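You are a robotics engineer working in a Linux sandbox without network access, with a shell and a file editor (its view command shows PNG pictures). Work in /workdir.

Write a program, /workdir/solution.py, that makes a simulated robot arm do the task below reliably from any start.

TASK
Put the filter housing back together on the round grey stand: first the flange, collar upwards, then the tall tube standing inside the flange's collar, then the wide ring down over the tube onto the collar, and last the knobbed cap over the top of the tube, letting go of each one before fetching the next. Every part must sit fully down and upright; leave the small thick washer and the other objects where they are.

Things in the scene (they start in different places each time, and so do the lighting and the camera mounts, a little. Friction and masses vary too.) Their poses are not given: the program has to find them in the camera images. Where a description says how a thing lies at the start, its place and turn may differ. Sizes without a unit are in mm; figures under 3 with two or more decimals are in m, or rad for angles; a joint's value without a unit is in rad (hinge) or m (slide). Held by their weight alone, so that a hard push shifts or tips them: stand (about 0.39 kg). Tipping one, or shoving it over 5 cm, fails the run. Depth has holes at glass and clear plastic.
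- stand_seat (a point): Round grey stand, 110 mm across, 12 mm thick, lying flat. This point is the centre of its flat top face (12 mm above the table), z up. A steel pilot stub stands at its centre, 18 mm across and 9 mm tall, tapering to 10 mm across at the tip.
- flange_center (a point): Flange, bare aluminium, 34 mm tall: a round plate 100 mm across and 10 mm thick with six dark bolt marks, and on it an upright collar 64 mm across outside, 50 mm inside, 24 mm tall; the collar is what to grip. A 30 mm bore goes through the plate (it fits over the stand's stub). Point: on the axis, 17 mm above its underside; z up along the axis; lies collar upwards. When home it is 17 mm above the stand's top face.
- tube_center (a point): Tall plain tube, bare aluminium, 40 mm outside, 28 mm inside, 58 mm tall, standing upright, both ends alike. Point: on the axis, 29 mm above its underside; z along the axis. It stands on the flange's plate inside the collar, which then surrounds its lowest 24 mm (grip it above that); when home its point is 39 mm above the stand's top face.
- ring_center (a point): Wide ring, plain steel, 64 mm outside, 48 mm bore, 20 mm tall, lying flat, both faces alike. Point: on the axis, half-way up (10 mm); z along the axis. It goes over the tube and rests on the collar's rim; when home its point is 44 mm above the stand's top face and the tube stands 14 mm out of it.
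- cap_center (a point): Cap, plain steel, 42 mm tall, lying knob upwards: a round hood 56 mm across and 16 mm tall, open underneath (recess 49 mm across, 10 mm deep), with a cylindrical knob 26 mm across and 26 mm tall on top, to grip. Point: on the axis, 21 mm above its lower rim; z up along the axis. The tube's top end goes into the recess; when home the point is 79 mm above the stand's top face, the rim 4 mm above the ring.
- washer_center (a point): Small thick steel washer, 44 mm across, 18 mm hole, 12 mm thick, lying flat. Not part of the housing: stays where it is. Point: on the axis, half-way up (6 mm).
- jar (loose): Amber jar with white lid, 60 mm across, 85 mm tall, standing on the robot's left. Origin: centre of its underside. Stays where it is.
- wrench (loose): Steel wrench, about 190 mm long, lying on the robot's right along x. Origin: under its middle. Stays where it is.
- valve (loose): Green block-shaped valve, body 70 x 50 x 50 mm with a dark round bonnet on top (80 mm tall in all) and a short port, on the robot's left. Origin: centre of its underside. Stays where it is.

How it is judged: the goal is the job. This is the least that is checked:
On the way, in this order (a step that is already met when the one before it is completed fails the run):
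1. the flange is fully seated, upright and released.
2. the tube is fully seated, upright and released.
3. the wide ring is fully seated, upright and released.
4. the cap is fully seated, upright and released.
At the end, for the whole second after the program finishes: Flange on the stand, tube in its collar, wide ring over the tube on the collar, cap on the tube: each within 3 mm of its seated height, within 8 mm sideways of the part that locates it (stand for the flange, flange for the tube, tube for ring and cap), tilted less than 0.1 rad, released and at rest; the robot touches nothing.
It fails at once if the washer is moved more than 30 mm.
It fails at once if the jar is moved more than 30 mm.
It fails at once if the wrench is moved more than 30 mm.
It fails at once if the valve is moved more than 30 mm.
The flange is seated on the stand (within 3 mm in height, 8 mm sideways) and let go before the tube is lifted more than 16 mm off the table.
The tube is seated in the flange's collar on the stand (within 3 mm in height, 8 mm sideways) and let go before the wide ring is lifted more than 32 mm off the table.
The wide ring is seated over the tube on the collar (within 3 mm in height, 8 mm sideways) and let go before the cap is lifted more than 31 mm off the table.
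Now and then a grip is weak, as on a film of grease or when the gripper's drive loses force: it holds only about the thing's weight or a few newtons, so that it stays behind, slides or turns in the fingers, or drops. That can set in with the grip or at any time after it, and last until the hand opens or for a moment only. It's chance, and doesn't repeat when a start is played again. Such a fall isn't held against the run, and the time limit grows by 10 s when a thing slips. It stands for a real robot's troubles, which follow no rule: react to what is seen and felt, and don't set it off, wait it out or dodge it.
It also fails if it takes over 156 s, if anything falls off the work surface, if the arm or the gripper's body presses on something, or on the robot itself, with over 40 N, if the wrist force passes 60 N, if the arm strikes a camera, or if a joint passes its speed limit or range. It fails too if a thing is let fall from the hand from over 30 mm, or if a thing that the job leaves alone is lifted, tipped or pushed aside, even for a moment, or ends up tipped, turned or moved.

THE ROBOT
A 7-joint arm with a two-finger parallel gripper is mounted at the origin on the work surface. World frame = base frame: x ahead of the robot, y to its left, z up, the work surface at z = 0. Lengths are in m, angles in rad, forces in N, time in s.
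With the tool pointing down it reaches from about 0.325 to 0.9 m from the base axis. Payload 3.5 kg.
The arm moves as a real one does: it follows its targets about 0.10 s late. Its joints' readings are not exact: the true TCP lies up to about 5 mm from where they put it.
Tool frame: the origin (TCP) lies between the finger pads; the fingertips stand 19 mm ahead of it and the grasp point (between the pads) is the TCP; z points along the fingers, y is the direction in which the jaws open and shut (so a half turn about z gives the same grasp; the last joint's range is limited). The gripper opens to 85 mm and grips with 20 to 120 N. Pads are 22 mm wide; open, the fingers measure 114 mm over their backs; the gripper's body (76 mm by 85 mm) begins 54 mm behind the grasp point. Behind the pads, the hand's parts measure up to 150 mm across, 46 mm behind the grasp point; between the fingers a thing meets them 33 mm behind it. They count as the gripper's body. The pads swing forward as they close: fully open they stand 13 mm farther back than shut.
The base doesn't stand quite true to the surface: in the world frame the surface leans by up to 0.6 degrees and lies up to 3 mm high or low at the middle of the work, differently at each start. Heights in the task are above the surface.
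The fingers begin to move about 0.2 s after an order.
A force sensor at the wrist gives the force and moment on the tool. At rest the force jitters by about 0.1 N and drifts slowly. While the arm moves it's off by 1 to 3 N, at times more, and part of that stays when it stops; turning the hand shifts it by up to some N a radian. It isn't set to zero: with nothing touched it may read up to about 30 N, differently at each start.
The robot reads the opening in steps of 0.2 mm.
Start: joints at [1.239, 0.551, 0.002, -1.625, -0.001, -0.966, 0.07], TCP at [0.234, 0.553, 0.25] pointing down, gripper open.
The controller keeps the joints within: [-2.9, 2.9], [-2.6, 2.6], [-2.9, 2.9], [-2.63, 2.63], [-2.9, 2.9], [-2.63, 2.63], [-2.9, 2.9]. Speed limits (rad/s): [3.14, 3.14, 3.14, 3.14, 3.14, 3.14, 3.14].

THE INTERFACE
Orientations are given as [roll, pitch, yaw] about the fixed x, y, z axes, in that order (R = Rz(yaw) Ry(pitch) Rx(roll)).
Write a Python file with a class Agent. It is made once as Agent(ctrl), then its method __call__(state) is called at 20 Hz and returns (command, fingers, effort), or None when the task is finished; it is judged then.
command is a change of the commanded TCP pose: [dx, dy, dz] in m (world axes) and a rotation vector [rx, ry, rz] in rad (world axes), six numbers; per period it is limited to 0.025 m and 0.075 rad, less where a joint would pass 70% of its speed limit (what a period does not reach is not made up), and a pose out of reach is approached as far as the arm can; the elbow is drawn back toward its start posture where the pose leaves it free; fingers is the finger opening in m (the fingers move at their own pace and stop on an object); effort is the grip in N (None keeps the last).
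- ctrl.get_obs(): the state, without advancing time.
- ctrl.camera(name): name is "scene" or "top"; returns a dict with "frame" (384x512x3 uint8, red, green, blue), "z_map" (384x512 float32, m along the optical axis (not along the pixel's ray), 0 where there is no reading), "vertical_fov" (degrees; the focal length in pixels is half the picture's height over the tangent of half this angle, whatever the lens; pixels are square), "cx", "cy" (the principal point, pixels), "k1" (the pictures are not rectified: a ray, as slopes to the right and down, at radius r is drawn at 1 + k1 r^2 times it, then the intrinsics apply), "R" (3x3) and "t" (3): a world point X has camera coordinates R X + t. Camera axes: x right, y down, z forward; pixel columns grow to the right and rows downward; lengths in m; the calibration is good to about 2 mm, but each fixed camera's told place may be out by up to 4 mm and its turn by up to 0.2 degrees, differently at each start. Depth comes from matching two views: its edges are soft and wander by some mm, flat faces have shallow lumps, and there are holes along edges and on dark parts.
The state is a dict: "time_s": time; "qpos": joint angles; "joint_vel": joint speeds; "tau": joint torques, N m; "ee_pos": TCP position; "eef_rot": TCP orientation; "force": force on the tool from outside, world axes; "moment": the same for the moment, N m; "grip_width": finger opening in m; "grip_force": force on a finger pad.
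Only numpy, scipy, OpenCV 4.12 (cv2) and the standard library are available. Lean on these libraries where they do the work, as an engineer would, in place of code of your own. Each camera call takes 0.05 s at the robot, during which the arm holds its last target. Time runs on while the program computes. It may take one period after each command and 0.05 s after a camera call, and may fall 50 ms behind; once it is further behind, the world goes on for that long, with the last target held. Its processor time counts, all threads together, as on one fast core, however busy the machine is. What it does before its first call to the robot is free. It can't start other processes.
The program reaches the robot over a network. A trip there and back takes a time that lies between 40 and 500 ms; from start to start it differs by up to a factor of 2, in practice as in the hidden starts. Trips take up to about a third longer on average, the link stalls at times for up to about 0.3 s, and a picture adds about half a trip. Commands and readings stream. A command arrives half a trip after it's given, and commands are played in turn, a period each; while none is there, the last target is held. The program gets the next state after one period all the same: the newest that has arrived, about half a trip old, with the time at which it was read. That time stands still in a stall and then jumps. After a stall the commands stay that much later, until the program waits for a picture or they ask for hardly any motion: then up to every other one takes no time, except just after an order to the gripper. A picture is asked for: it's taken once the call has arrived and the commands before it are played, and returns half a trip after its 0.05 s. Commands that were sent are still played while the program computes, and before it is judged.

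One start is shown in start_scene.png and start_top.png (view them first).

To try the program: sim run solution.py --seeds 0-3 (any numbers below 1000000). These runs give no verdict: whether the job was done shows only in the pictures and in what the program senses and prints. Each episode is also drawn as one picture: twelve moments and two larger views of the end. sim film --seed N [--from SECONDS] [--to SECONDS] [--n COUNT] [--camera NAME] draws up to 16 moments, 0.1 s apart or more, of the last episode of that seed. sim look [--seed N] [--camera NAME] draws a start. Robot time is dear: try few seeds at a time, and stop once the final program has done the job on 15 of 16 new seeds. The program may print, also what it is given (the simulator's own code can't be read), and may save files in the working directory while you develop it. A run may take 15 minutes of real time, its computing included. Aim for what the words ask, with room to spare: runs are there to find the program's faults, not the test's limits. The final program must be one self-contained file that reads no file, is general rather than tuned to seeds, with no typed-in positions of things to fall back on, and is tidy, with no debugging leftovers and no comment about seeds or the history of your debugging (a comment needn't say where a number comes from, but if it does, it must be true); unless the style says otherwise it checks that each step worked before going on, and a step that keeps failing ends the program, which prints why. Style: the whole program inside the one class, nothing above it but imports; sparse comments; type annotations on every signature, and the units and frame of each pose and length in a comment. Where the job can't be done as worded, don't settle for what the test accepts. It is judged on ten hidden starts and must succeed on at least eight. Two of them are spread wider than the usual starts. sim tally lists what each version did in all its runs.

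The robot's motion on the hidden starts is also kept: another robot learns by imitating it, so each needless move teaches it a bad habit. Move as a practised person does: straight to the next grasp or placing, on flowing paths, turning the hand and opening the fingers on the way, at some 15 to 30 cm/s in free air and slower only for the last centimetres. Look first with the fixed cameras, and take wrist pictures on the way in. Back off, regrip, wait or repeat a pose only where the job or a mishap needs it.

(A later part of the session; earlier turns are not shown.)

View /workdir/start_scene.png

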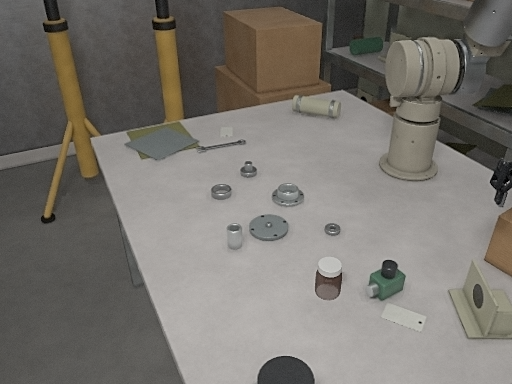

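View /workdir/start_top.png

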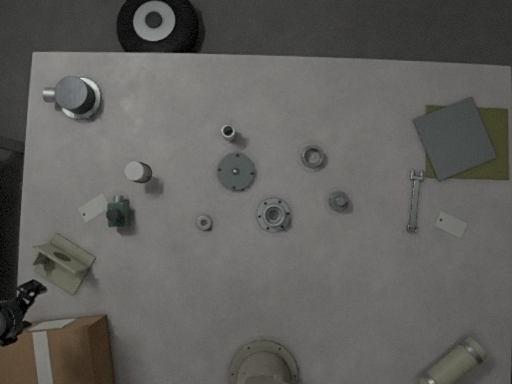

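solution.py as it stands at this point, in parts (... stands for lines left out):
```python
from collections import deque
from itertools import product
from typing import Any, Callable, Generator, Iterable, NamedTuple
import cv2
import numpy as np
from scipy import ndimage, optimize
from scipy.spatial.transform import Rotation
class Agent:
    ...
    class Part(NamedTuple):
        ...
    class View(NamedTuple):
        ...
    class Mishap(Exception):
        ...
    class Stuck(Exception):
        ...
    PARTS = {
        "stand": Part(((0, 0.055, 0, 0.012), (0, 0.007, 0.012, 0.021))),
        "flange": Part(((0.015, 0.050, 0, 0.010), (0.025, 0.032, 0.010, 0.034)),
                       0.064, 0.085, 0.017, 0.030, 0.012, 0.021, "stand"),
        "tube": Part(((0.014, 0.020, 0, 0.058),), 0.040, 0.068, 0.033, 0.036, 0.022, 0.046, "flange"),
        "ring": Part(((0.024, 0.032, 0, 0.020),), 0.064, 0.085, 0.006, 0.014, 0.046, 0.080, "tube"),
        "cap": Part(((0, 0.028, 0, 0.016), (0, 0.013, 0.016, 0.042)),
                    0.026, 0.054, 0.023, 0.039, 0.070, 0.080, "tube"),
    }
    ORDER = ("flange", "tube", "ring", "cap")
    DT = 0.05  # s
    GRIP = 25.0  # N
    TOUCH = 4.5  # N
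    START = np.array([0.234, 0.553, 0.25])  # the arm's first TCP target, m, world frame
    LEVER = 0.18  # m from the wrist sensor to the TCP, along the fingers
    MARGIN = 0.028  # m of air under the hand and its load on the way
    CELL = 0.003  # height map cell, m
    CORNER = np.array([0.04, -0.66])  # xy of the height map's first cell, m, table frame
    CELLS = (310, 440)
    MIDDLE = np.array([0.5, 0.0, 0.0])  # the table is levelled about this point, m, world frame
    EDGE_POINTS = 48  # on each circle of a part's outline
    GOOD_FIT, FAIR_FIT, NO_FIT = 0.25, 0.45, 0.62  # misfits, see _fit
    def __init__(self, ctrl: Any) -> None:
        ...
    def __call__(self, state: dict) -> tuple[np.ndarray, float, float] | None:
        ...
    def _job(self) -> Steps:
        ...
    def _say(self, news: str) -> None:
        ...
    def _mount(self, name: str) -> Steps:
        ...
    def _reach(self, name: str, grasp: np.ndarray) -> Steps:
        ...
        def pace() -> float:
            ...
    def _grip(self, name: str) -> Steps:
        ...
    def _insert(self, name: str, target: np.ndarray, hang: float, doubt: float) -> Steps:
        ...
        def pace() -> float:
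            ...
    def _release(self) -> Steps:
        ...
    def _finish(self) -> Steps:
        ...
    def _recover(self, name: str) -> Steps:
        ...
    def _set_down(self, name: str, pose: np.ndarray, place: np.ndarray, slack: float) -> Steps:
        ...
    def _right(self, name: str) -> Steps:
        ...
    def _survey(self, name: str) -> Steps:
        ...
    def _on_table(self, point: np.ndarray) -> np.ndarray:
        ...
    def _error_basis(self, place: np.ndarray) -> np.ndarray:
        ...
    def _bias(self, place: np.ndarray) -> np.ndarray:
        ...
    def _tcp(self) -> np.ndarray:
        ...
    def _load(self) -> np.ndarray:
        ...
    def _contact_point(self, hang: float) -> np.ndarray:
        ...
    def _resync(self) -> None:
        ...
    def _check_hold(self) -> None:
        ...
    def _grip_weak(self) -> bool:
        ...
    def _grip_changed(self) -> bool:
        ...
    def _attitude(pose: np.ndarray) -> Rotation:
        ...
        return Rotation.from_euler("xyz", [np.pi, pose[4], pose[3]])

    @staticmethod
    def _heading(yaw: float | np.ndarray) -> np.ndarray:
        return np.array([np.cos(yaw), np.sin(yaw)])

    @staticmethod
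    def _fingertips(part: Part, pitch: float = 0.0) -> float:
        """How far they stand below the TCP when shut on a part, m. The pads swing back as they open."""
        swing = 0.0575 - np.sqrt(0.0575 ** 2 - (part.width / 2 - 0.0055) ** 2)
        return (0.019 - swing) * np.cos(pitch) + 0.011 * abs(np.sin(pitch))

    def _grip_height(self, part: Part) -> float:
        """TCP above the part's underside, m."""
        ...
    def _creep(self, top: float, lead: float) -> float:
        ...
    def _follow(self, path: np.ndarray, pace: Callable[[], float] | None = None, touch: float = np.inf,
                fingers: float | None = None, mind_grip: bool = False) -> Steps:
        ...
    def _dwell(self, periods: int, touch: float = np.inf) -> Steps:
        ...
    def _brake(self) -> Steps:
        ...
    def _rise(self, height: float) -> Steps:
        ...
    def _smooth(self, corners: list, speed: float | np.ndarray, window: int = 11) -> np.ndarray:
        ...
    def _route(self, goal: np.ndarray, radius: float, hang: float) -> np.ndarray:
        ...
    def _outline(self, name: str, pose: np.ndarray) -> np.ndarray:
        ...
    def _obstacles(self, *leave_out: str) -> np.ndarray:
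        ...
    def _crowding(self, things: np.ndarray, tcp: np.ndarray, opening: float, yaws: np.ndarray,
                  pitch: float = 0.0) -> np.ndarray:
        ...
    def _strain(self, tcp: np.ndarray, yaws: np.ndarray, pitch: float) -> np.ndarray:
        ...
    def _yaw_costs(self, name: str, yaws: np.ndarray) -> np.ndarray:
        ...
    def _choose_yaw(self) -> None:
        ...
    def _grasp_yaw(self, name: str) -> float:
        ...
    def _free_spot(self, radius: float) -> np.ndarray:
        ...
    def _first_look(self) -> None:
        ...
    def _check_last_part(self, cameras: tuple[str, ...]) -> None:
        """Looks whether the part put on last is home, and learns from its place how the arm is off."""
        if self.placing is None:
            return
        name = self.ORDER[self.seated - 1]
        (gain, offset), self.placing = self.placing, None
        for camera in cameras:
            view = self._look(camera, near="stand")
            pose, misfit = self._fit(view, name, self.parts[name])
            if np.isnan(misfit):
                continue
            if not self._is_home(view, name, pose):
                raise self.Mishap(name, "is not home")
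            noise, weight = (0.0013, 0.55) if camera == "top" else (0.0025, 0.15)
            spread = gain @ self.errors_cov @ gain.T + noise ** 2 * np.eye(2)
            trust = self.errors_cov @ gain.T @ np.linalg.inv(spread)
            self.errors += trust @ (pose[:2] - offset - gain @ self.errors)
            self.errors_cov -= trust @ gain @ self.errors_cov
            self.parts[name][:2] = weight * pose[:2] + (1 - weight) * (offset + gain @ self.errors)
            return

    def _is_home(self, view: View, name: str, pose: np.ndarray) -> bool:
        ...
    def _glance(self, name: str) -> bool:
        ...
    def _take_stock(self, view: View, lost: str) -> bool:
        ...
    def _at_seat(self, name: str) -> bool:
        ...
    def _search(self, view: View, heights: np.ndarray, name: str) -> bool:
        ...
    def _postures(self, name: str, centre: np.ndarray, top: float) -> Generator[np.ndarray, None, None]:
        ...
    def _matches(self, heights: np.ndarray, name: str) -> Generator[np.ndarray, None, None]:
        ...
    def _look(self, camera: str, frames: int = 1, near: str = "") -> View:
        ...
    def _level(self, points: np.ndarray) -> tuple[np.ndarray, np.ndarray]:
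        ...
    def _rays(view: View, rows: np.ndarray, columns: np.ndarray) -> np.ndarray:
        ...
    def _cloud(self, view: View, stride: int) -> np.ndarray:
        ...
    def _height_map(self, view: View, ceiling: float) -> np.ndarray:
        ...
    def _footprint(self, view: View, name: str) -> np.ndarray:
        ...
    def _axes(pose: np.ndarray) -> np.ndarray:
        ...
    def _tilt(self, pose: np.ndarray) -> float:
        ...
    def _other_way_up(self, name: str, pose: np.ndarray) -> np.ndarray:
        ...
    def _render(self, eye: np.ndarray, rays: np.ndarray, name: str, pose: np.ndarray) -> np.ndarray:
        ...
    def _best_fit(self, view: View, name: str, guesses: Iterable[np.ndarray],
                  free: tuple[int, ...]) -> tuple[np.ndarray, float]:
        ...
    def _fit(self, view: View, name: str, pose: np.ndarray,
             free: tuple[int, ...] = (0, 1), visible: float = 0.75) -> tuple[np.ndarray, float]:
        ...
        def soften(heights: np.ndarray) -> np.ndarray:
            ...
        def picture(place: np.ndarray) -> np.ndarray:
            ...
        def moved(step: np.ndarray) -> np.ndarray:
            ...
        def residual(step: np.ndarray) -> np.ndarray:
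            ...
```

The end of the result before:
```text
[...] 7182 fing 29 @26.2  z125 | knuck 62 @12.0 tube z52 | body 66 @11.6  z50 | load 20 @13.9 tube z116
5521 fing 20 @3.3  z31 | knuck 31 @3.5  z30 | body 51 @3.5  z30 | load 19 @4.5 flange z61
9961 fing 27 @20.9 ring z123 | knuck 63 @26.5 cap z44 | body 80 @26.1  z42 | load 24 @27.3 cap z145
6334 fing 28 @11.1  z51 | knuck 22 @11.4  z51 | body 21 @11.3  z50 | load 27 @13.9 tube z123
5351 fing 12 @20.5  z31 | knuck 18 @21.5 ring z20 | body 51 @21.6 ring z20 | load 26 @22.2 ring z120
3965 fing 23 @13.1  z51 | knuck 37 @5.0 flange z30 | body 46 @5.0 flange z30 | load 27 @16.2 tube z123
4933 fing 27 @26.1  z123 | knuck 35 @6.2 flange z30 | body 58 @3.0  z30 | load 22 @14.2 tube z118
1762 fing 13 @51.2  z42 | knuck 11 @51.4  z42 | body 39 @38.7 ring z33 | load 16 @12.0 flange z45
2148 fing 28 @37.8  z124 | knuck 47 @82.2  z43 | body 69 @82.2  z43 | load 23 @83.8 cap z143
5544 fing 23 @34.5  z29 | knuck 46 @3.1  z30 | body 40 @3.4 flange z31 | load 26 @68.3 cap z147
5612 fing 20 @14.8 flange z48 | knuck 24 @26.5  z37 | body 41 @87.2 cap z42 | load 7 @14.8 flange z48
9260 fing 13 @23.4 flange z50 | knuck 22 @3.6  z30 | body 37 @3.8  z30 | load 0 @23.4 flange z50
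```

```bash
cd /workdir; (cat solution.py dev_tail.py inj.py; echo "Agent.DROP={'flange':.075}") > dev.py; sim run dev.py --seeds 14-15 | grep -v 'home?'; awk 'length>120' solution.py; wc -l solution.py; sed -n 60,330p solution.py
```

```text
seed 14: ran (41.98 s, 0.19 s of it while the program computed)
  peaks (forces smoothed over 0.04 s; joint_speed as a share of its limit): {'wrist_N': 20.93, 'joint_speed': 0.24}
  printed:
    LOG 9260
    INJECT drop flange 5.55 [ 0.556 -0.18   0.095  0.524  0.   ]
        is held weakly seat err 42.4 pick yaw 0.52 grip ptp [28.154  8.213]
    6.0 s: the flange is held weakly; setting it down
    6.3 s: the flange slipped out of the fingers
        search flange True [ 0.55  -0.184  0.01  -0.207 -0.033] 0.04508137546245995
        home seat err 2.4 pick yaw 1.66 grip ptp [1.569 0.191]
    18.3 release flange bias [ 0. -2.  0.  0.  0.] yaw 0.52
        home seat err -0.2 pick yaw 0.52 grip ptp [0.806 0.   ]
    25.5 release tube bias [-3.41   1.003 -1.753 -1.472  0.236] yaw 0.52
        home seat err -0.4 pick yaw 0.52 grip ptp [0.848 0.   ]
    33.9 release ring bias [-3.606  0.547  1.976 -2.105  0.53 ] yaw 0.52
        home seat err 0.1 pick yaw 0.52 grip ptp [0.684 0.   ]
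    39.5 release cap bias [-3.539  0.805  0.148 -1.752  0.326] yaw 0.52
    40.4 s: the housing is assembled
seed 15: ran (39.48 s, 0.19 s of it while the program computed)
  peaks (forces smoothed over 0.04 s; joint_speed as a share of its limit): {'wrist_N': 15.14, 'joint_speed': 0.43}
  printed:
    LOG 5612
    INJECT drop flange 6.25 [0.541 0.1   0.104 0.262 0.   ]
    7.1 s: the flange slipped out of the fingers
        search flange True [ 0.539  0.101  0.008  0.166 -0.005] 0.03045623642353042
        home seat err 0.6 pick yaw 1.31 grip ptp [1.754 0.191]
    18.4 release flange bias [ 0. -2.  0.  0.  0.] yaw 0.26
        home seat err -0.3 pick yaw 0.26 grip ptp [0.435 0.   ]
    24.9 release tube bias [-1.042 -0.969  0.637 -0.305  0.223] yaw 0.26
        home seat err -0.0 pick yaw 0.26 grip ptp [0.51 0.  ]
    31.2 release ring bias [-1.601 -1.185 -4.703 -0.405 -0.398] yaw 0.26
        home seat err -0.1 pick yaw 0.26 grip ptp [0.609 0.   ]
    37.1 release cap bias [-1.601 -1.185 -4.703 -0.405 -0.398] yaw 0.26
    38.0 s: the housing is assembled
seed 14 drawn, picture: /workdir/pics/film_38_14.png
seed 15 drawn, picture: /workdir/pics/film_38_15.png
2 run
886 solution.py
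    MARGIN = 0.028  # m of air under the hand and its load on the way
    CELL = 0.003  # height map cell, m
    CORNER = np.array([0.04, -0.66])  # xy of the height map's first cell, m, table frame
    CELLS = (310, 440)
    MIDDLE = np.array([0.5, 0.0, 0.0])  # the table is levelled about this point, m, world frame
    EDGE_POINTS = 48  # on each circle of a part's outline
    GOOD_FIT, FAIR_FIT, NO_FIT = 0.25, 0.45, 0.62  # misfits, see _fit

    def __init__(self, ctrl: Any) -> None:
        self.ctrl = ctrl
        self.state: dict = {}
        self.levels: dict[str, tuple[np.ndarray, np.ndarray]] = {}  # per camera, see _level
        self.parts: dict[str, np.ndarray] = {}  # part poses
        self.clutter = np.zeros(self.CELLS, np.float32)  # height map of all other things, m
        self.scene_shifts: dict[str, np.ndarray] = {}  # a part in the scene camera less in the top one, m
        self.errors = np.array([0, -0.002, 0, 0, 0.0])  # see _error_basis; at first this rig's measured mean
        self.errors_cov = np.diag([0.0025, 0.0025, 0.004, 0.0015, 0.001]) ** 2
        self.placing: tuple[np.ndarray, np.ndarray] | None = None  # last part's xy (m) is [0] @ errors + [1]
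        self.hand = np.zeros(5)  # commanded hand pose
        self.last_step = np.zeros(5)  # its change in the last period
        self.attitude = Rotation.identity()  # commanded tool orientation, world axes
        self.yaw = 0.0  # of the hand over the stand
        self.fingers = 0.085  # commanded opening, m
        self.held = ""
        self.seated = 0
        self.grips: list[tuple[float, float]] = []  # pad force (N) and opening (m) since the last grip
        self.wrenches: deque = deque(maxlen=6)  # latest force (N) and moment (N m), world axes
        self.unloaded = np.zeros(6)  # the same just before the last descent
        self.steps = self._job()

    def __call__(self, state: dict) -> tuple[np.ndarray, float, float] | None:
        if state["time_s"] != self.state.get("time_s"):
            self.wrenches.append(np.r_[state["force"], state["moment"]])
            self.grips.append((state["grip_force"], state["grip_width"]))
        self.state = state
        pose = next(self.steps, None)
        if pose is None:
            return None
        shift = self.levels["top"][0] @ (pose[:3] - self.hand[:3])
        turn = (self._attitude(pose) * self.attitude.inv()).as_rotvec()
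        turn *= 0.07 / max(np.linalg.norm(turn), 0.07)
        self.attitude = Rotation.from_rotvec(turn) * self.attitude
        self.hand, self.last_step = pose.copy(), pose - self.hand
        return np.r_[shift, turn], self.fingers, self.GRIP

    # ---- the job ----

    def _job(self) -> Steps:
        try:
            self._first_look()
            self.hand = np.r_[self._on_table(self.START), self.state["eef_rot"][2], 0]
            self.attitude = self._attitude(self.hand)
            self._choose_yaw()
            tries = dict.fromkeys(self.ORDER, 0)
            while True:
                try:
                    while self.seated < len(self.ORDER):
                        name = self.ORDER[self.seated]
                        tries[name] += 1
                        if tries[name] > 7:
                            raise self.Stuck(f"every try to fit the {name} has failed")
                        yield from self._right(name) if self._tilt(self.parts[name]) > 0.7 else self._mount(name)
                    yield from self._finish()
                    return
                except self.Mishap as mishap:
                    self._say("the {} {}".format(*mishap.args))
                    yield from self._recover(mishap.args[0])
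        except self.Stuck as reason:
            self._say(f"stopped: {reason}")

    def _say(self, news: str) -> None:
        print(f"{self.state['time_s']:.1f} s: {news}")

    def _mount(self, name: str) -> Steps:
        """Fetches a part that stands more or less upright and puts it home."""
        part, pose = self.PARTS[name], self.parts[name]
        axis = self._axes(pose)[:, 2]
        askew = pose[2:].any()
        yaw = self._grasp_yaw(name)
        pads = self._heading(yaw)
        grasp = np.r_[pose[:3] + axis * self._grip_height(part), yaw, np.arctan2(axis[:2] @ pads, axis[2])]
        grasp[:2] -= self._bias(grasp)
        yield from self._reach(name, grasp)
        yield from self._grip(name)
        # The jaws centre the part between them; along the pads it stays where it stood.
        offset = pose[:3] - [*self.hand[:2], self._tcp()[2]]
        hang = -offset @ axis  # TCP above the part's underside, m
        gap = (offset + hang * axis)[:2]
        in_hand = pads * (pads @ (gap - self._bias(grasp)))
        pose[:2] += self._bias(grasp) + in_hand - gap
        carry = np.outer(self._heading(self.yaw), pads)
        guide = self.parts[part.guide][:2]
        target = guide - self._bias(guide) - carry @ in_hand
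        outcome = yield from self._insert(name, target, hang, 0.004 if askew else 0.0)
        if outcome == "home":
            self.placing = (self._error_basis(guide) - carry @ self._error_basis(grasp), self.hand[:2] + carry @ gap)
            self.parts[name] = np.r_[self.placing[0] @ self.errors + self.placing[1], part.seat, 0, 0]
            self.seated += 1
            yield from self._release()
            return
        self._say(f"the {name} {outcome}; setting it down")
        yield from self._brake()
        yield from self._dwell(7)  # the readings catch up, lest empty fingers come down on the part
        if askew or np.linalg.norm(self.hand[:2] - grasp[:2]) > 0.1:
            grasp[:2] = self._free_spot(0.085)
        grasp[2], grasp[4] = hang, 0
        place = grasp[:2] + self._bias(grasp) + in_hand
        yield from self._set_down(name, grasp, place, part.solid[-1][3] - part.tips)
        if outcome != "is held weakly":
            yield from self._survey(name)

    def _reach(self, name: str, grasp: np.ndarray) -> Steps:
        """Brings the open hand to a hand pose around a part."""
        def pace() -> float:
            if self.parts[name][2:].any():
                return self._creep(grasp[2] + 0.02, 0.004)
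            return np.sqrt(0.03 ** 2 + 0.5 * abs(self.hand[2] - grasp[2]))

        if (np.abs(grasp - self.hand) < [0.008, 0.008, 0.03, 0.1, 0.1]).all():
            path = self._smooth([self.hand, grasp], 0.06, 5)
        else:
            path = self._route(grasp, 0.057 + 0.1 * abs(grasp[4]), 0.019)
        if (yield from self._follow(path, pace, 8.0, self.PARTS[name].opening)):
            raise self.Mishap(name, "could not be reached: the fingers met something")

    def _grip(self, name: str) -> Steps:
        """Closes the fingers on a part, and checks the part before it while they close."""
        part = self.PARTS[name]
        self.fingers = part.width - 0.009
        yield self.hand
        try:
            self._check_last_part(("top", "scene"))
            for _ in range(40):
                yield self.hand
                force, opening = np.array(self.grips[-4:]).T
                stopped = np.ptp(opening) < 0.0005 and opening[-1] < part.width + 0.004
                if stopped or force[-2:].min() > 0.6 * self.GRIP:
                    break
            if abs(self.state["grip_width"] - part.width) > 0.005:
                raise self.Mishap(name, "was not between the fingers")
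        except self.Mishap:
            self.fingers = part.opening
            yield from self._dwell(7)
            raise
        self._resync()
        self.held, self.grips = name, []

    def _insert(self, name: str, target: np.ndarray, hang: float, doubt: float) -> Steps:
        """Carries the part to TCP position target (xy, m), lowers it and says how that ended.

        hang is the TCP's height above the part's underside and doubt how far that may be off, m.
        """
        part = self.PARTS[name]
        rim, seat = part.rim + hang, part.seat + hang  # TCP heights, m

        def pace() -> float:
            early = 0.002 + (0.02 if self._grip_changed() else doubt)
            if self._tcp()[2] > rim - 0.003 - doubt:
                return self._creep(rim + early, 0.0032)
            return self._creep(seat + early - 0.001, 0.0022)

        goal = np.r_[target, seat - 0.004 - doubt / 2, self.yaw, 0]
        path = self._route(goal, part.solid[0][1], hang)
        for nudge in (0.004, 0.0035, 0.003, 0.003, 0.0):
            event = yield from self._follow(path, pace, self.TOUCH, mind_grip=True)
            if event == "weak":
                return "is held weakly"
            touched = event or (yield from self._dwell(8, self.TOUCH))
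            felt = self._tcp()[2]
            if not touched or felt < max(seat + 0.003, rim - 0.008) + doubt / 2:
                return "home"
            clear = np.r_[goal[:2], max(felt, rim) + 0.002, goal[3:]]
            if felt > rim + 0.004 + doubt or not nudge:
                break
            yield from self._dwell(4)
            contact = self._contact_point(hang)
            if name == "flange" and np.linalg.norm(contact) > 0.034:
                return "is tilted in the fingers"
            self._say(f"the {name} caught on the {part.guide}; moving it over")
            # The tube catches on its outer edge, the other parts on their bore.
            goal[:2] += (-nudge if name == "tube" else nudge) * contact / np.linalg.norm(contact)
            yield from self._follow(self._smooth([self.hand, clear, np.r_[goal[:2], clear[2:]]], 0.025, 5))
            for _ in range(10):
                if self._load()[2] > self.TOUCH / 2:
                    yield self.hand
            path = self._smooth([self.hand, goal], 0.08, 5)
        return "does not go home"

    def _release(self) -> Steps:
        width = self.state["grip_width"]
        self.fingers, self.held = min(width + 0.018, 0.085), ""
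        eased = self.hand.copy()
        eased[2] = np.clip(self._tcp()[2] - 0.0003, eased[2], eased[2] + 0.005)
        for _ in range(40):
            yield eased
            if self.state["grip_width"] > min(width + 0.002, 0.084):
                return
        raise self.Stuck("the fingers do not open")

    def _finish(self) -> Steps:
        yield from self._rise(self.PARTS["cap"].seat + 0.11)
        self._check_last_part(("scene",))
        self._say("the housing is assembled")

    # ---- putting things right ----

    def _recover(self, name: str) -> Steps:
        """Lets go and finds a part again: at a glance if it stayed behind, else by a survey."""
        if self.held:
            self.held, self.fingers = "", self.PARTS[name].opening
        yield from self._brake()
        pose = self.parts[name]
        if not pose[2:].any() and np.linalg.norm(self.hand[:2] - pose[:2]) < 0.12:
            yield from self._rise(self.PARTS[name].solid[-1][3] + 0.065)
            if self._glance(name):
                return
        yield from self._survey(name)

    def _set_down(self, name: str, pose: np.ndarray, place: np.ndarray, slack: float) -> Steps:
        """Stands the held part on the table at place (xy, m) with a hand pose; it may hang slack (m) lower."""
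        goal = pose.copy()
        goal[2] = max(pose[2] - 0.004, self._fingertips(self.PARTS[name], pose[4]) + 0.003)
        if (np.abs(goal - self.hand) < [0.02, 0.02, 0.1, 0.1, 0.1]).all():
            path = self._smooth([self.hand, np.r_[goal[:2], self.hand[2], goal[3:]], goal], 0.1, 5)
        else:
            path = self._route(goal, 0.05 + 0.1 * abs(pose[4]), pose[2] + 0.015)
        yield from self._follow(path, lambda: self._creep(pose[2] + slack, 0.0035), self.TOUCH)
        self.parts[name] = np.r_[place, 0, 0, 0]
        yield from self._release()

    def _right(self, name: str) -> Steps:
        """Stands a part up that lies on its side, the hand leaning first one way and then the other."""
        part = self.PARTS[name]
        things = self._obstacles(name)
        plans = []
        for pose, share in product((self.parts[name], self._other_way_up(name, self.parts[name])), (0.35, 0.5)):
            axis, tilt = self._axes(pose)[:, 2], self._tilt(pose)
            if tilt > 2.3:
                continue
            # After a quarter turn at most, the part settles on its underside by itself.
            sense = np.copysign(1.0, axis[:2] @ pose[:2])
            yaw, turn = np.arctan2(sense * axis[1], sense * axis[0]), sense * min(tilt, np.pi / 2)
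            tcp = pose[:3] + axis * part.side
            upwards = np.array([0, 0, 1]) - axis * axis[2]
            tcp += upwards / upwards[2] * max(self._fingertips(part, share * turn) + 0.006 - tcp[2], 0)
            cost = self._crowding(things, tcp, part.opening, np.array([yaw]), share * turn)[0]
            cost += self._strain(tcp[:2], np.array([yaw]), share * turn)[0] + tilt - 4 * share
            plans.append((cost, np.r_[tcp, yaw, share * turn], turn, pose))
        if not plans:
            raise self.Stuck(f"the {name} lies upside down")
        _, grasp, turn, pose = min(plans, key=lambda plan: plan[0])
        outline = self._outline(name, pose) - grasp[:3]
        grasp[:2] -= self._bias(grasp)
        self._say(f"the {name} lies on its side; standing it up")
        yield from self._reach(name, grasp)
        yield from self._grip(name)
        spot, pitch = self._free_spot(0.12), grasp[4] - turn
        yaws = np.arctan2(spot[1], spot[0]) + np.radians(np.arange(-130, 131, 10.0))
        yaw = yaws[(self._strain(spot, yaws, pitch) + 0.3 * (yaws - grasp[3]) ** 2).argmin()]
        goal = np.r_[spot - self._bias(spot), 0, yaw, pitch]
        outline = (self._attitude(goal) * self._attitude(grasp).inv()).apply(outline)
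        goal[2] = -outline[:, 2].min()
        yield from self._set_down(name, goal, spot + outline[:self.EDGE_POINTS, :2].mean(0), 0.008)
        yield from self._rise(part.solid[-1][3] + 0.065)
        if not self._glance(name):
            yield from self._survey(name)

    def _survey(self, name: str) -> Steps:
        """Swings the arm out of the top camera's way and finds out where a part, and all else, is now."""
        self.placing = None
        places = np.array([self.hand[:2], self.parts["stand"][:2], self.parts[name][:2]])
```

```bash
cd /workdir; python3 - <<'E'
s=open('solution.py').read()
def rep(a,b):
    global s
    assert s.count(a)==1,(a,s.count(a));s=s.replace(a,b)
rep('''            clear = np.r_[goal[:2], max(felt, rim) + 0.002, goal[3:]]
            if felt > rim + 0.004 + doubt or not nudge:
                break
            yield from self._dwell(4)
            contact = self._contact_point(hang)
            if name == "flange" and np.linalg.norm(contact) > 0.034:
                return "is tilted in the fingers"
''','''            slid = self._grip_changed()
            yield from self._dwell(4)
            contact = self._contact_point(hang)
            # A part that has slid down meets its seat early, but squarely; a rim is met off-centre.
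            if slid and np.linalg.norm(contact) < 0.009:
                return "home"
            if name == "flange" and np.linalg.norm(contact) > 0.034:
                return "is tilted in the fingers"
            if felt > rim + 0.004 + doubt or not nudge:
                break
            clear = np.r_[goal[:2], max(felt, rim) + 0.002, goal[3:]]
''')
rep('''            tries = dict.fromkeys(self.ORDER, 0)
''','')
rep('''                        tries[name] += 1
                        if tries[name] > 7:''','''                        self.tries[name] += 1
                        if self.tries[name] > 7:''')
rep('''        self.seated = 0
        self.grips''','''        self.seated = 0
        self.tries = dict.fromkeys(self.ORDER, 0)
        self.grips''')
rep('''            spread = gain''','''            if self.tries[name] > 1:  # its place in the fingers was less well known
                noise, weight = noise + 0.002, weight + 0.3
            spread = gain''')
rep("at first this rig's measured mean","starts near this rig's measured mean")
rep('''                        yield from self._right(name) if self._tilt(self.parts[name]) > 0.7 else self._mount(name)
''','''                        toppled = self._tilt(self.parts[name]) > 0.7
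                        yield from (self._right if toppled else self._mount)(name)
''')
rep('''        """Lets go and finds a part again''','''        """Opens the hand and finds a part again''')
rep('''    def _fingertips(part: Part, pitch: float = 0.0) -> float:
        """How far they stand''','''    def _fingertips(part: Part, pitch: float = 0.0) -> float:
        """How far the fingertips stand''')
rep('''        return (0.019 - swing)''','''        return (0.019 - swing)''')
open('solution.py','w').write(s)
E
awk 'length>120' solution.py; sim run solution.py --seeds 100-107
```

```text
seed 100: ran (29.89 s, 0.13 s of it while the program computed)
  peaks (forces smoothed over 0.04 s; joint_speed as a share of its limit): {'wrist_N': 16.35, 'joint_speed': 0.24}
  printed:
    28.4 s: the housing is assembled
seed 101: ran (29.36 s, 0.12 s of it while the program computed)
  peaks (forces smoothed over 0.04 s; joint_speed as a share of its limit): {'wrist_N': 18.15, 'joint_speed': 0.2}
  printed:
    27.7 s: the housing is assembled
seed 102: ran (49.59 s, 0.24 s of it while the program computed)
  peaks (forces smoothed over 0.04 s; joint_speed as a share of its limit): {'wrist_N': 19.13, 'joint_speed': 0.22}
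  printed:
    4.1 s: the flange slipped out of the fingers
    15.5 s: the flange is tilted in the fingers; setting it down
    48.0 s: the housing is assembled
seed 103: ran (34.33 s, 0.15 s of it while the program computed)
  peaks (forces smoothed over 0.04 s; joint_speed as a share of its limit): {'wrist_N': 14.03, 'joint_speed': 0.26}
  printed:
    32.8 s: the housing is assembled
seed 104: ran (29.12 s, 0.12 s of it while the program computed)
  peaks (forces smoothed over 0.04 s; joint_speed as a share of its limit): {'wrist_N': 10.73, 'joint_speed': 0.2}
  printed:
    27.5 s: the housing is assembled
seed 105: ran (30.47 s, 0.12 s of it while the program computed)
  peaks (forces smoothed over 0.04 s; joint_speed as a share of its limit): {'wrist_N': 18.21, 'joint_speed': 0.19}
  printed:
    28.9 s: the housing is assembled
seed 106: ran (27.82 s, 0.17 s of it while the program computed)
  peaks (forces smoothed over 0.04 s; joint_speed as a share of its limit): {'wrist_N': 12.04, 'joint_speed': 0.21}
  printed:
    26.3 s: the housing is assembled
seed 107: ran (35.45 s, 0.11 s of it while the program computed)
  peaks (forces smoothed over 0.04 s; joint_speed as a share of its limit): {'wrist_N': 24.48, 'joint_speed': 0.25}
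  printed:
    33.7 s: the housing is assembled
seed 100 drawn, picture: /workdir/pics/film_46_100.png
seed 101 drawn, picture: /workdir/pics/film_46_101.png
seed 102 drawn, picture: /workdir/pics/film_46_102.png
seed 103 drawn, picture: /workdir/pics/film_46_103.png
seed 104 drawn, picture: /workdir/pics/film_46_104.png
seed 105 drawn, picture: /workdir/pics/film_46_105.png
seed 106 drawn, picture: /workdir/pics/film_46_106.png
seed 107 drawn, picture: /workdir/pics/film_46_107.png
8 run
```

```bash
cd /workdir; cat > ends.py <<'E'
import cv2,glob,sys,numpy as np
ims=[]
for s in range(int(sys.argv[1]),int(sys.argv[2])+1):
    im=cv2.imread(sorted(glob.glob(f'pics/film_*_{s}.png'))[-1]);a=im[675:,600:][90:370,120:520];b=im[675:,:600][110:350,100:500]
    ims.append(cv2.putText(cv2.resize(np.vstack([a,b]),None,fx=1.25,fy=1.25,interpolation=cv2.INTER_CUBIC),str(s),(5,20),0,.7,(0,255,255),2))
cv2.imwrite('a.png',np.vstack([np.hstack(ims[:4]),np.hstack(ims[4:])]))
E
python3 ends.py 100 107; sim film --seed 102 --from 3 --to 21 --n 16
```

View /workdir/a.png

```text
picture: /workdir/pics/part_4_102.png
```

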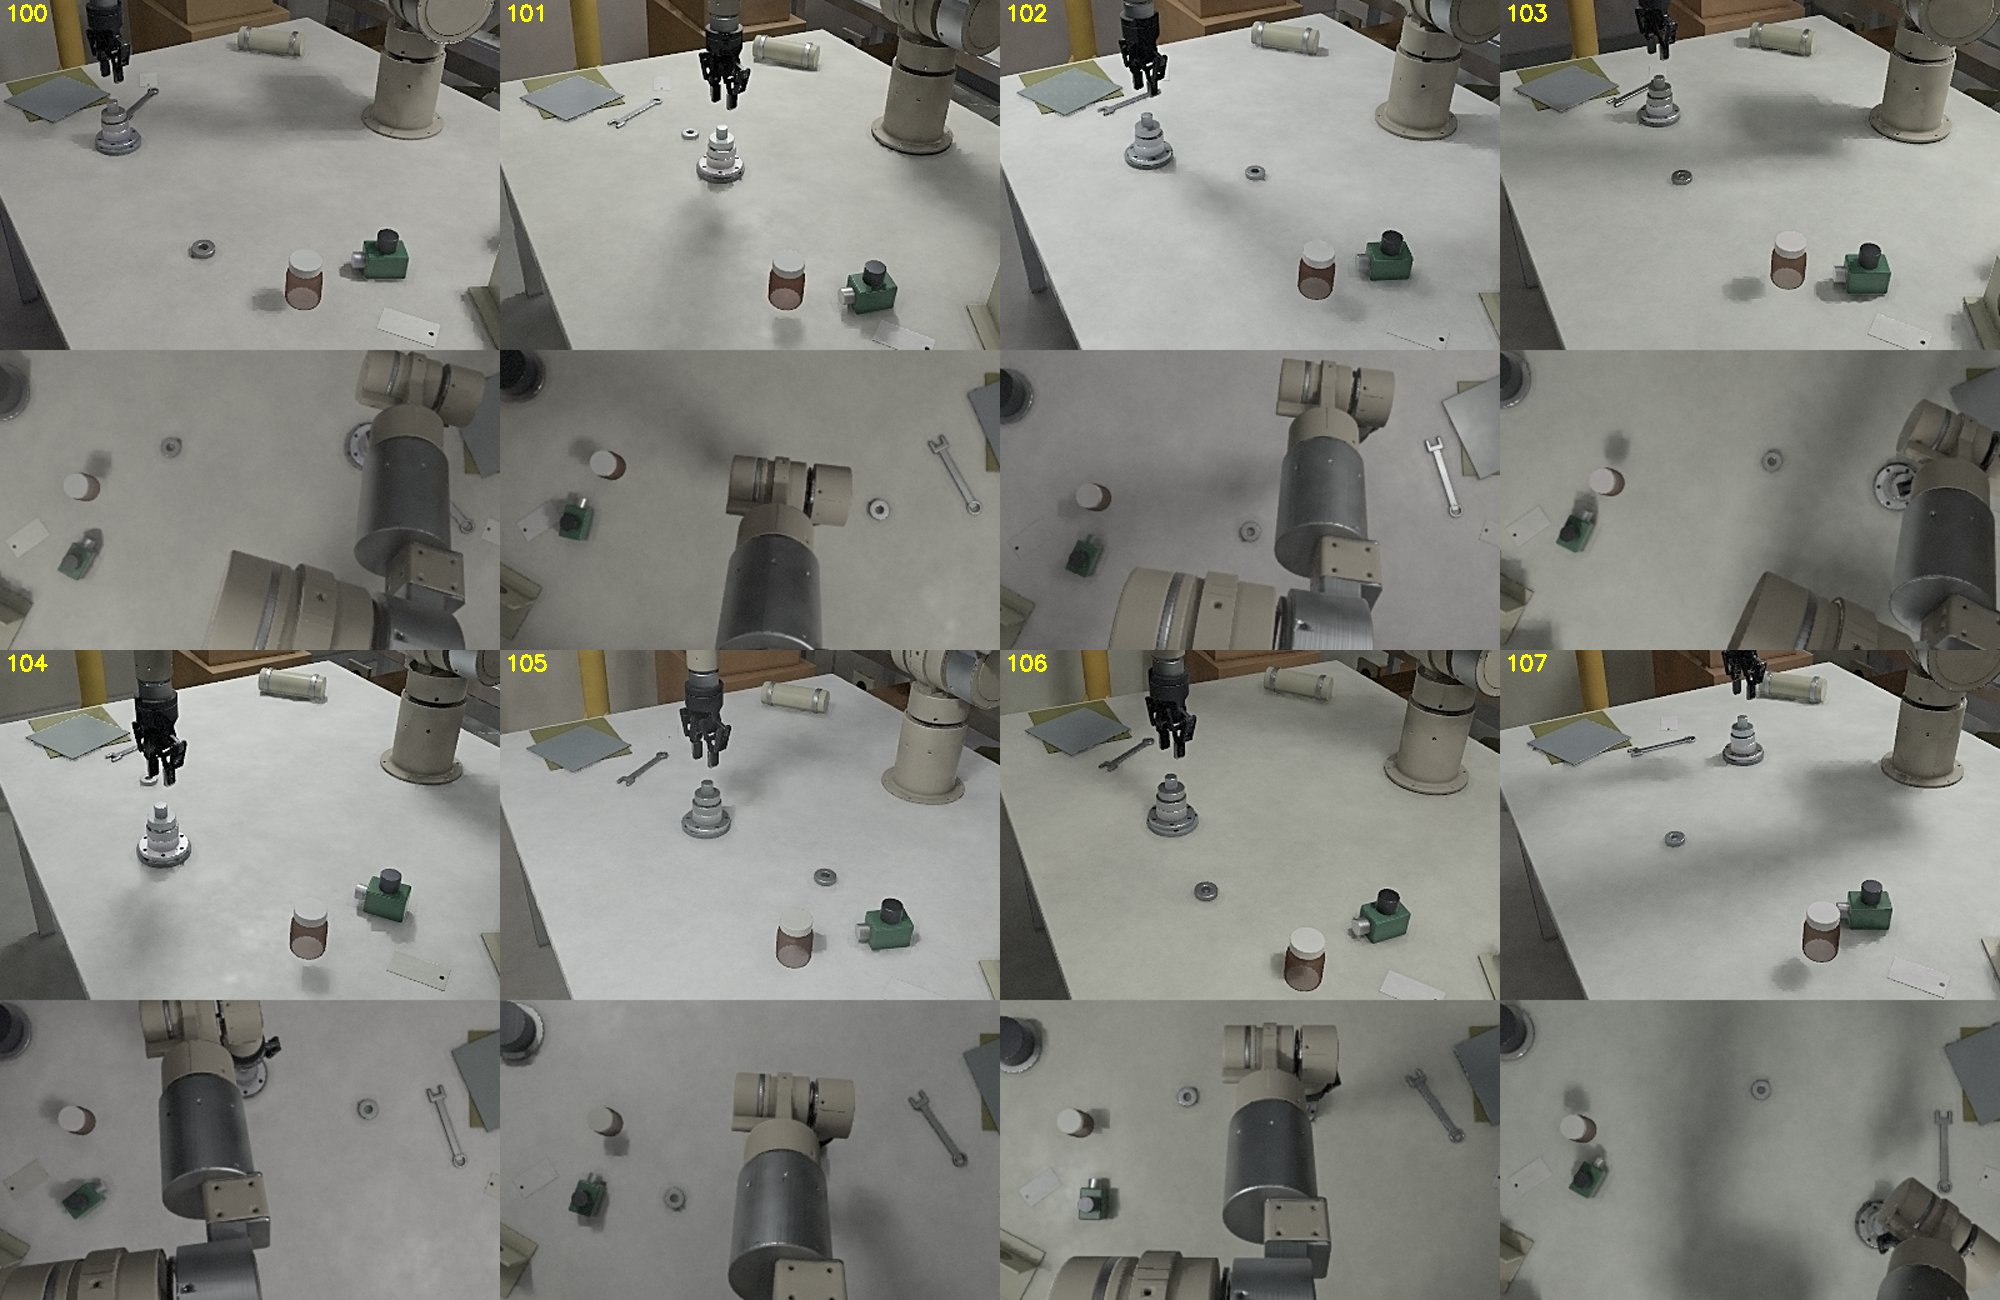

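View /workdir/pics/part_4_102.png

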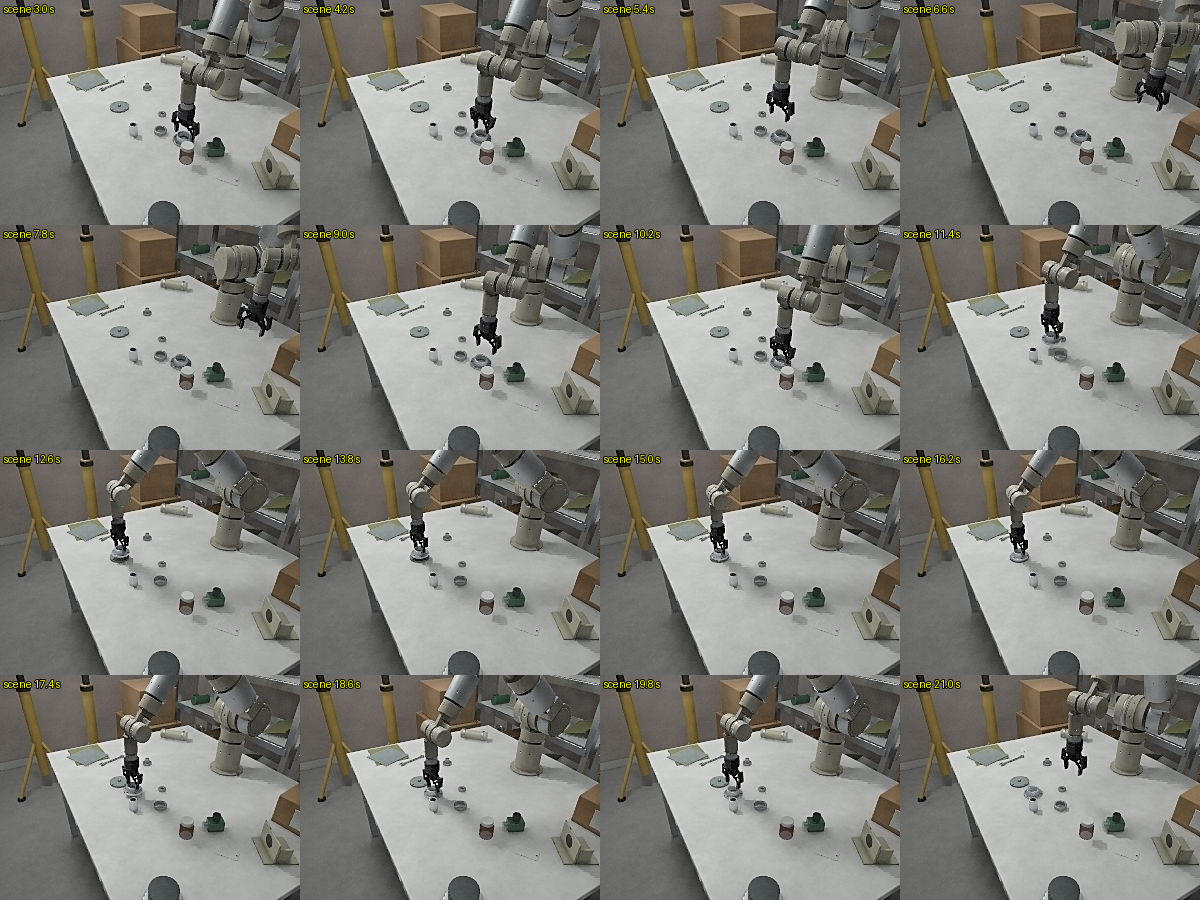

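```bash
cd /workdir; sim run solution.py --seeds 108-115 | grep -v drawn; python3 ends.py 108 115; sim tally
```

View /workdir/a.png

```text
seed 108: ran (30.4 s, 0.12 s of it while the program computed)
  peaks (forces smoothed over 0.04 s; joint_speed as a share of its limit): {'wrist_N': 12.75, 'joint_speed': 0.19}
  printed:
    28.8 s: the housing is assembled
seed 109: ran (37.49 s, 0.12 s of it while the program computed)
  peaks (forces smoothed over 0.04 s; joint_speed as a share of its limit): {'wrist_N': 17.94, 'joint_speed': 0.2}
  printed:
    10.0 s: the tube is held weakly; setting it down
    15.5 s: the tube is held weakly; setting it down
    36.0 s: the housing is assembled
seed 110: ran (41.88 s, 0.17 s of it while the program computed)
  peaks (forces smoothed over 0.04 s; joint_speed as a share of its limit): {'wrist_N': 13.1, 'joint_speed': 0.21}
  printed:
    18.6 s: the ring slipped out of the fingers
    40.2 s: the housing is assembled
seed 111: ran (29.9 s, 0.17 s of it while the program computed)
  peaks (forces smoothed over 0.04 s; joint_speed as a share of its limit): {'wrist_N': 14.69, 'joint_speed': 0.21}
  printed:
    28.2 s: the housing is assembled
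seed 112: ran (32.06 s, 0.17 s of it while the program computed)
  peaks (forces smoothed over 0.04 s; joint_speed as a share of its limit): {'wrist_N': 15.4, 'joint_speed': 0.26}
  printed:
    30.3 s: the housing is assembled
seed 113: ran (35.72 s, 0.12 s of it while the program computed)
  peaks (forces smoothed over 0.04 s; joint_speed as a share of its limit): {'wrist_N': 20.47, 'joint_speed': 0.3}
  printed:
    34.2 s: the housing is assembled
seed 114: ran (31.56 s, 0.13 s of it while the program computed)
  peaks (forces smoothed over 0.04 s; joint_speed as a share of its limit): {'wrist_N': 15.72, 'joint_speed': 0.23}
  printed:
    29.8 s: the housing is assembled
seed 115: ran (33.12 s, 0.14 s of it while the program computed)
  peaks (forces smoothed over 0.04 s; joint_speed as a share of its limit): {'wrist_N': 12.1, 'joint_speed': 0.21}
  printed:
    31.5 s: the housing is assembled
8 run
version 1, grab.py: 16 runs, on seeds 0-15; peak wrist force 0 N, highest fall 0 mm, largest shift of a thing to be left alone 0 mm
version 2, exp1.py: 1 runs, on seeds 0; peak wrist force 30 N, highest fall 0 mm, largest shift of a thing to be left alone 0 mm
version 3, dev.py: 4 runs, on seeds 1-4; peak wrist force 39 N, highest fall 0 mm, largest shift of a thing to be left alone 0 mm
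version 4, dev.py: 2 runs, on seeds 5-6; peak wrist force 57 N, highest fall 0 mm, largest shift of a thing to be left alone 0 mm
version 5, dev.py: 6 runs, on seeds 7-12; peak wrist force 26 N, highest fall 0 mm, largest shift of a thing to be left alone 0 mm
version 6, dev.py: 1 runs, on seeds 4; peak wrist force 44 N, highest fall 0 mm, largest shift of a thing to be left alone 0 mm
version 7, dev.py: 1 runs, on seeds 8; peak wrist force 21 N, highest fall 56 mm, largest shift of a thing to be left alone 0 mm
version 8, dev.py: 2 runs, on seeds 12-13; peak wrist force 28 N, highest fall 3 mm, largest shift of a thing to be left alone 0 mm
version 9, dev.py: 1 runs, on seeds 13; peak wrist force 17 N, highest fall 27 mm, largest shift of a thing to be left alone 0 mm
version 10, dev.py: 2 runs, on seeds 14-15; peak wrist force 20 N, highest fall 32 mm, largest shift of a thing to be left alone 0 mm
version 11, dev.py: 2 runs, on seeds 14-15; peak wrist force 21 N, highest fall 32 mm, largest shift of a thing to be left alone 0 mm
version 12, solution.py as it stands: 16 runs, on seeds 100-115; peak wrist force 24 N, highest fall 0 mm, largest shift of a thing to be left alone 0 mm
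```

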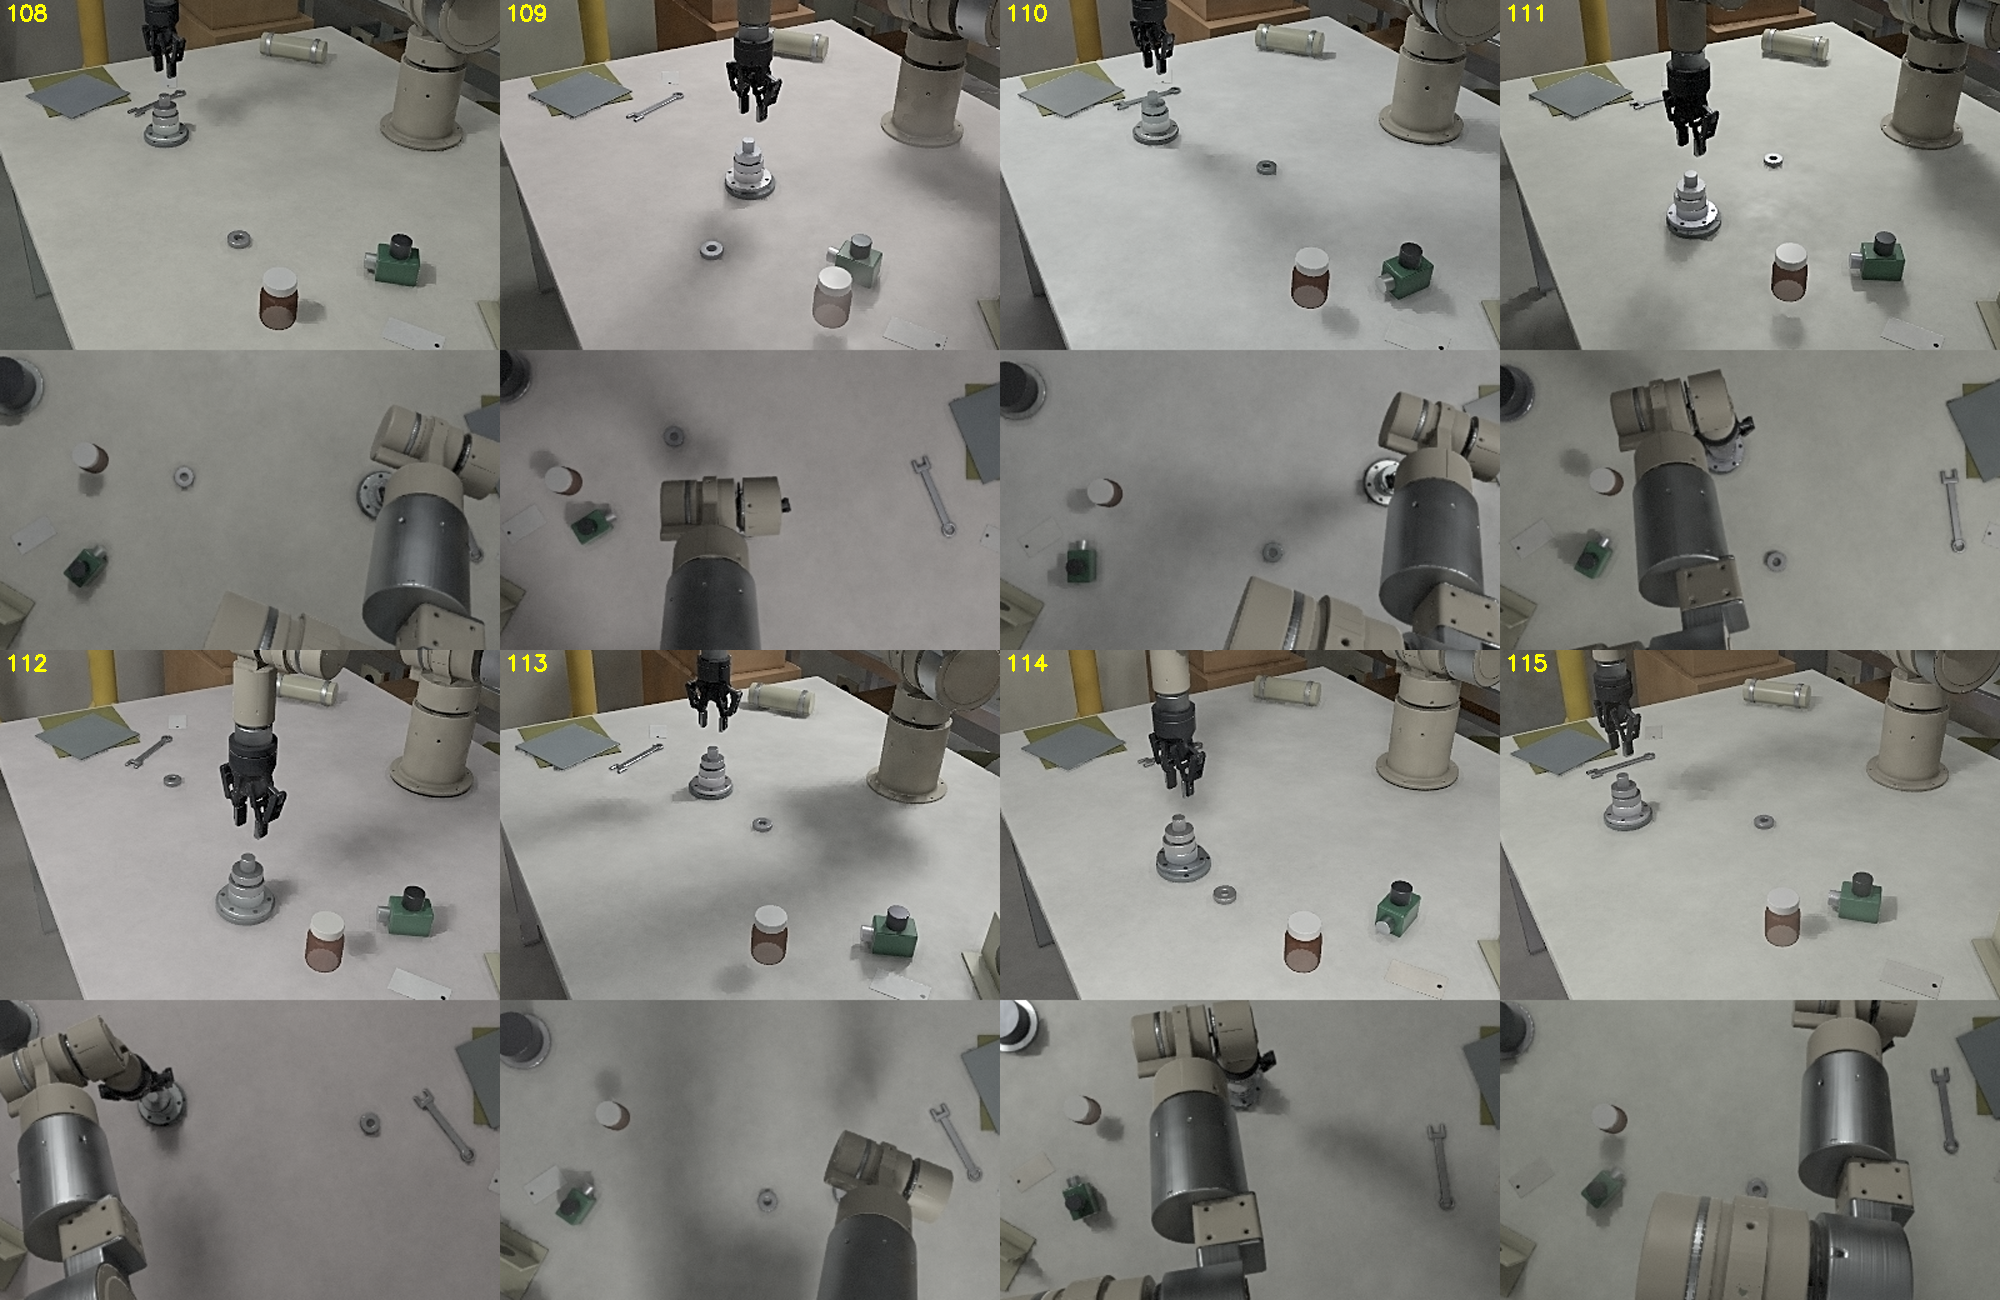

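```bash
cd /workdir; python3 - <<'E'
import ast
t=ast.parse(open('solution.py').read())
print([type(n).__name__ for n in t.body])
print('unannotated:',[f.name for f in ast.walk(t) if isinstance(f,ast.FunctionDef) and (f.returns is None or any(a.annotation is None and a.arg!='self' for a in f.args.args))])
E
grep -nE "print\(|open\(|seed" solution.py; mkdir -p dev && mv data logs a.png top.png scene.png dev/ && for f in *.py; do [ $f = solution.py ] || mv $f dev/; done; rm -rf __pycache__; ls
```

```text
['ImportFrom', 'ImportFrom', 'ImportFrom', 'Import', 'Import', 'ImportFrom', 'ImportFrom', 'ClassDef']
unannotated: []
132:        print(f"{self.state['time_s']:.1f} s: {news}")
605:            heights[self._footprint(view, name) > 0] = 0
678:        known = np.max([self._footprint(view, other) for other in self.parts if other != name], 0)
789:    def _footprint(self, view: View, name: str) -> np.ndarray:
dev
pics
solution.py
start_scene.png
start_top.png
```

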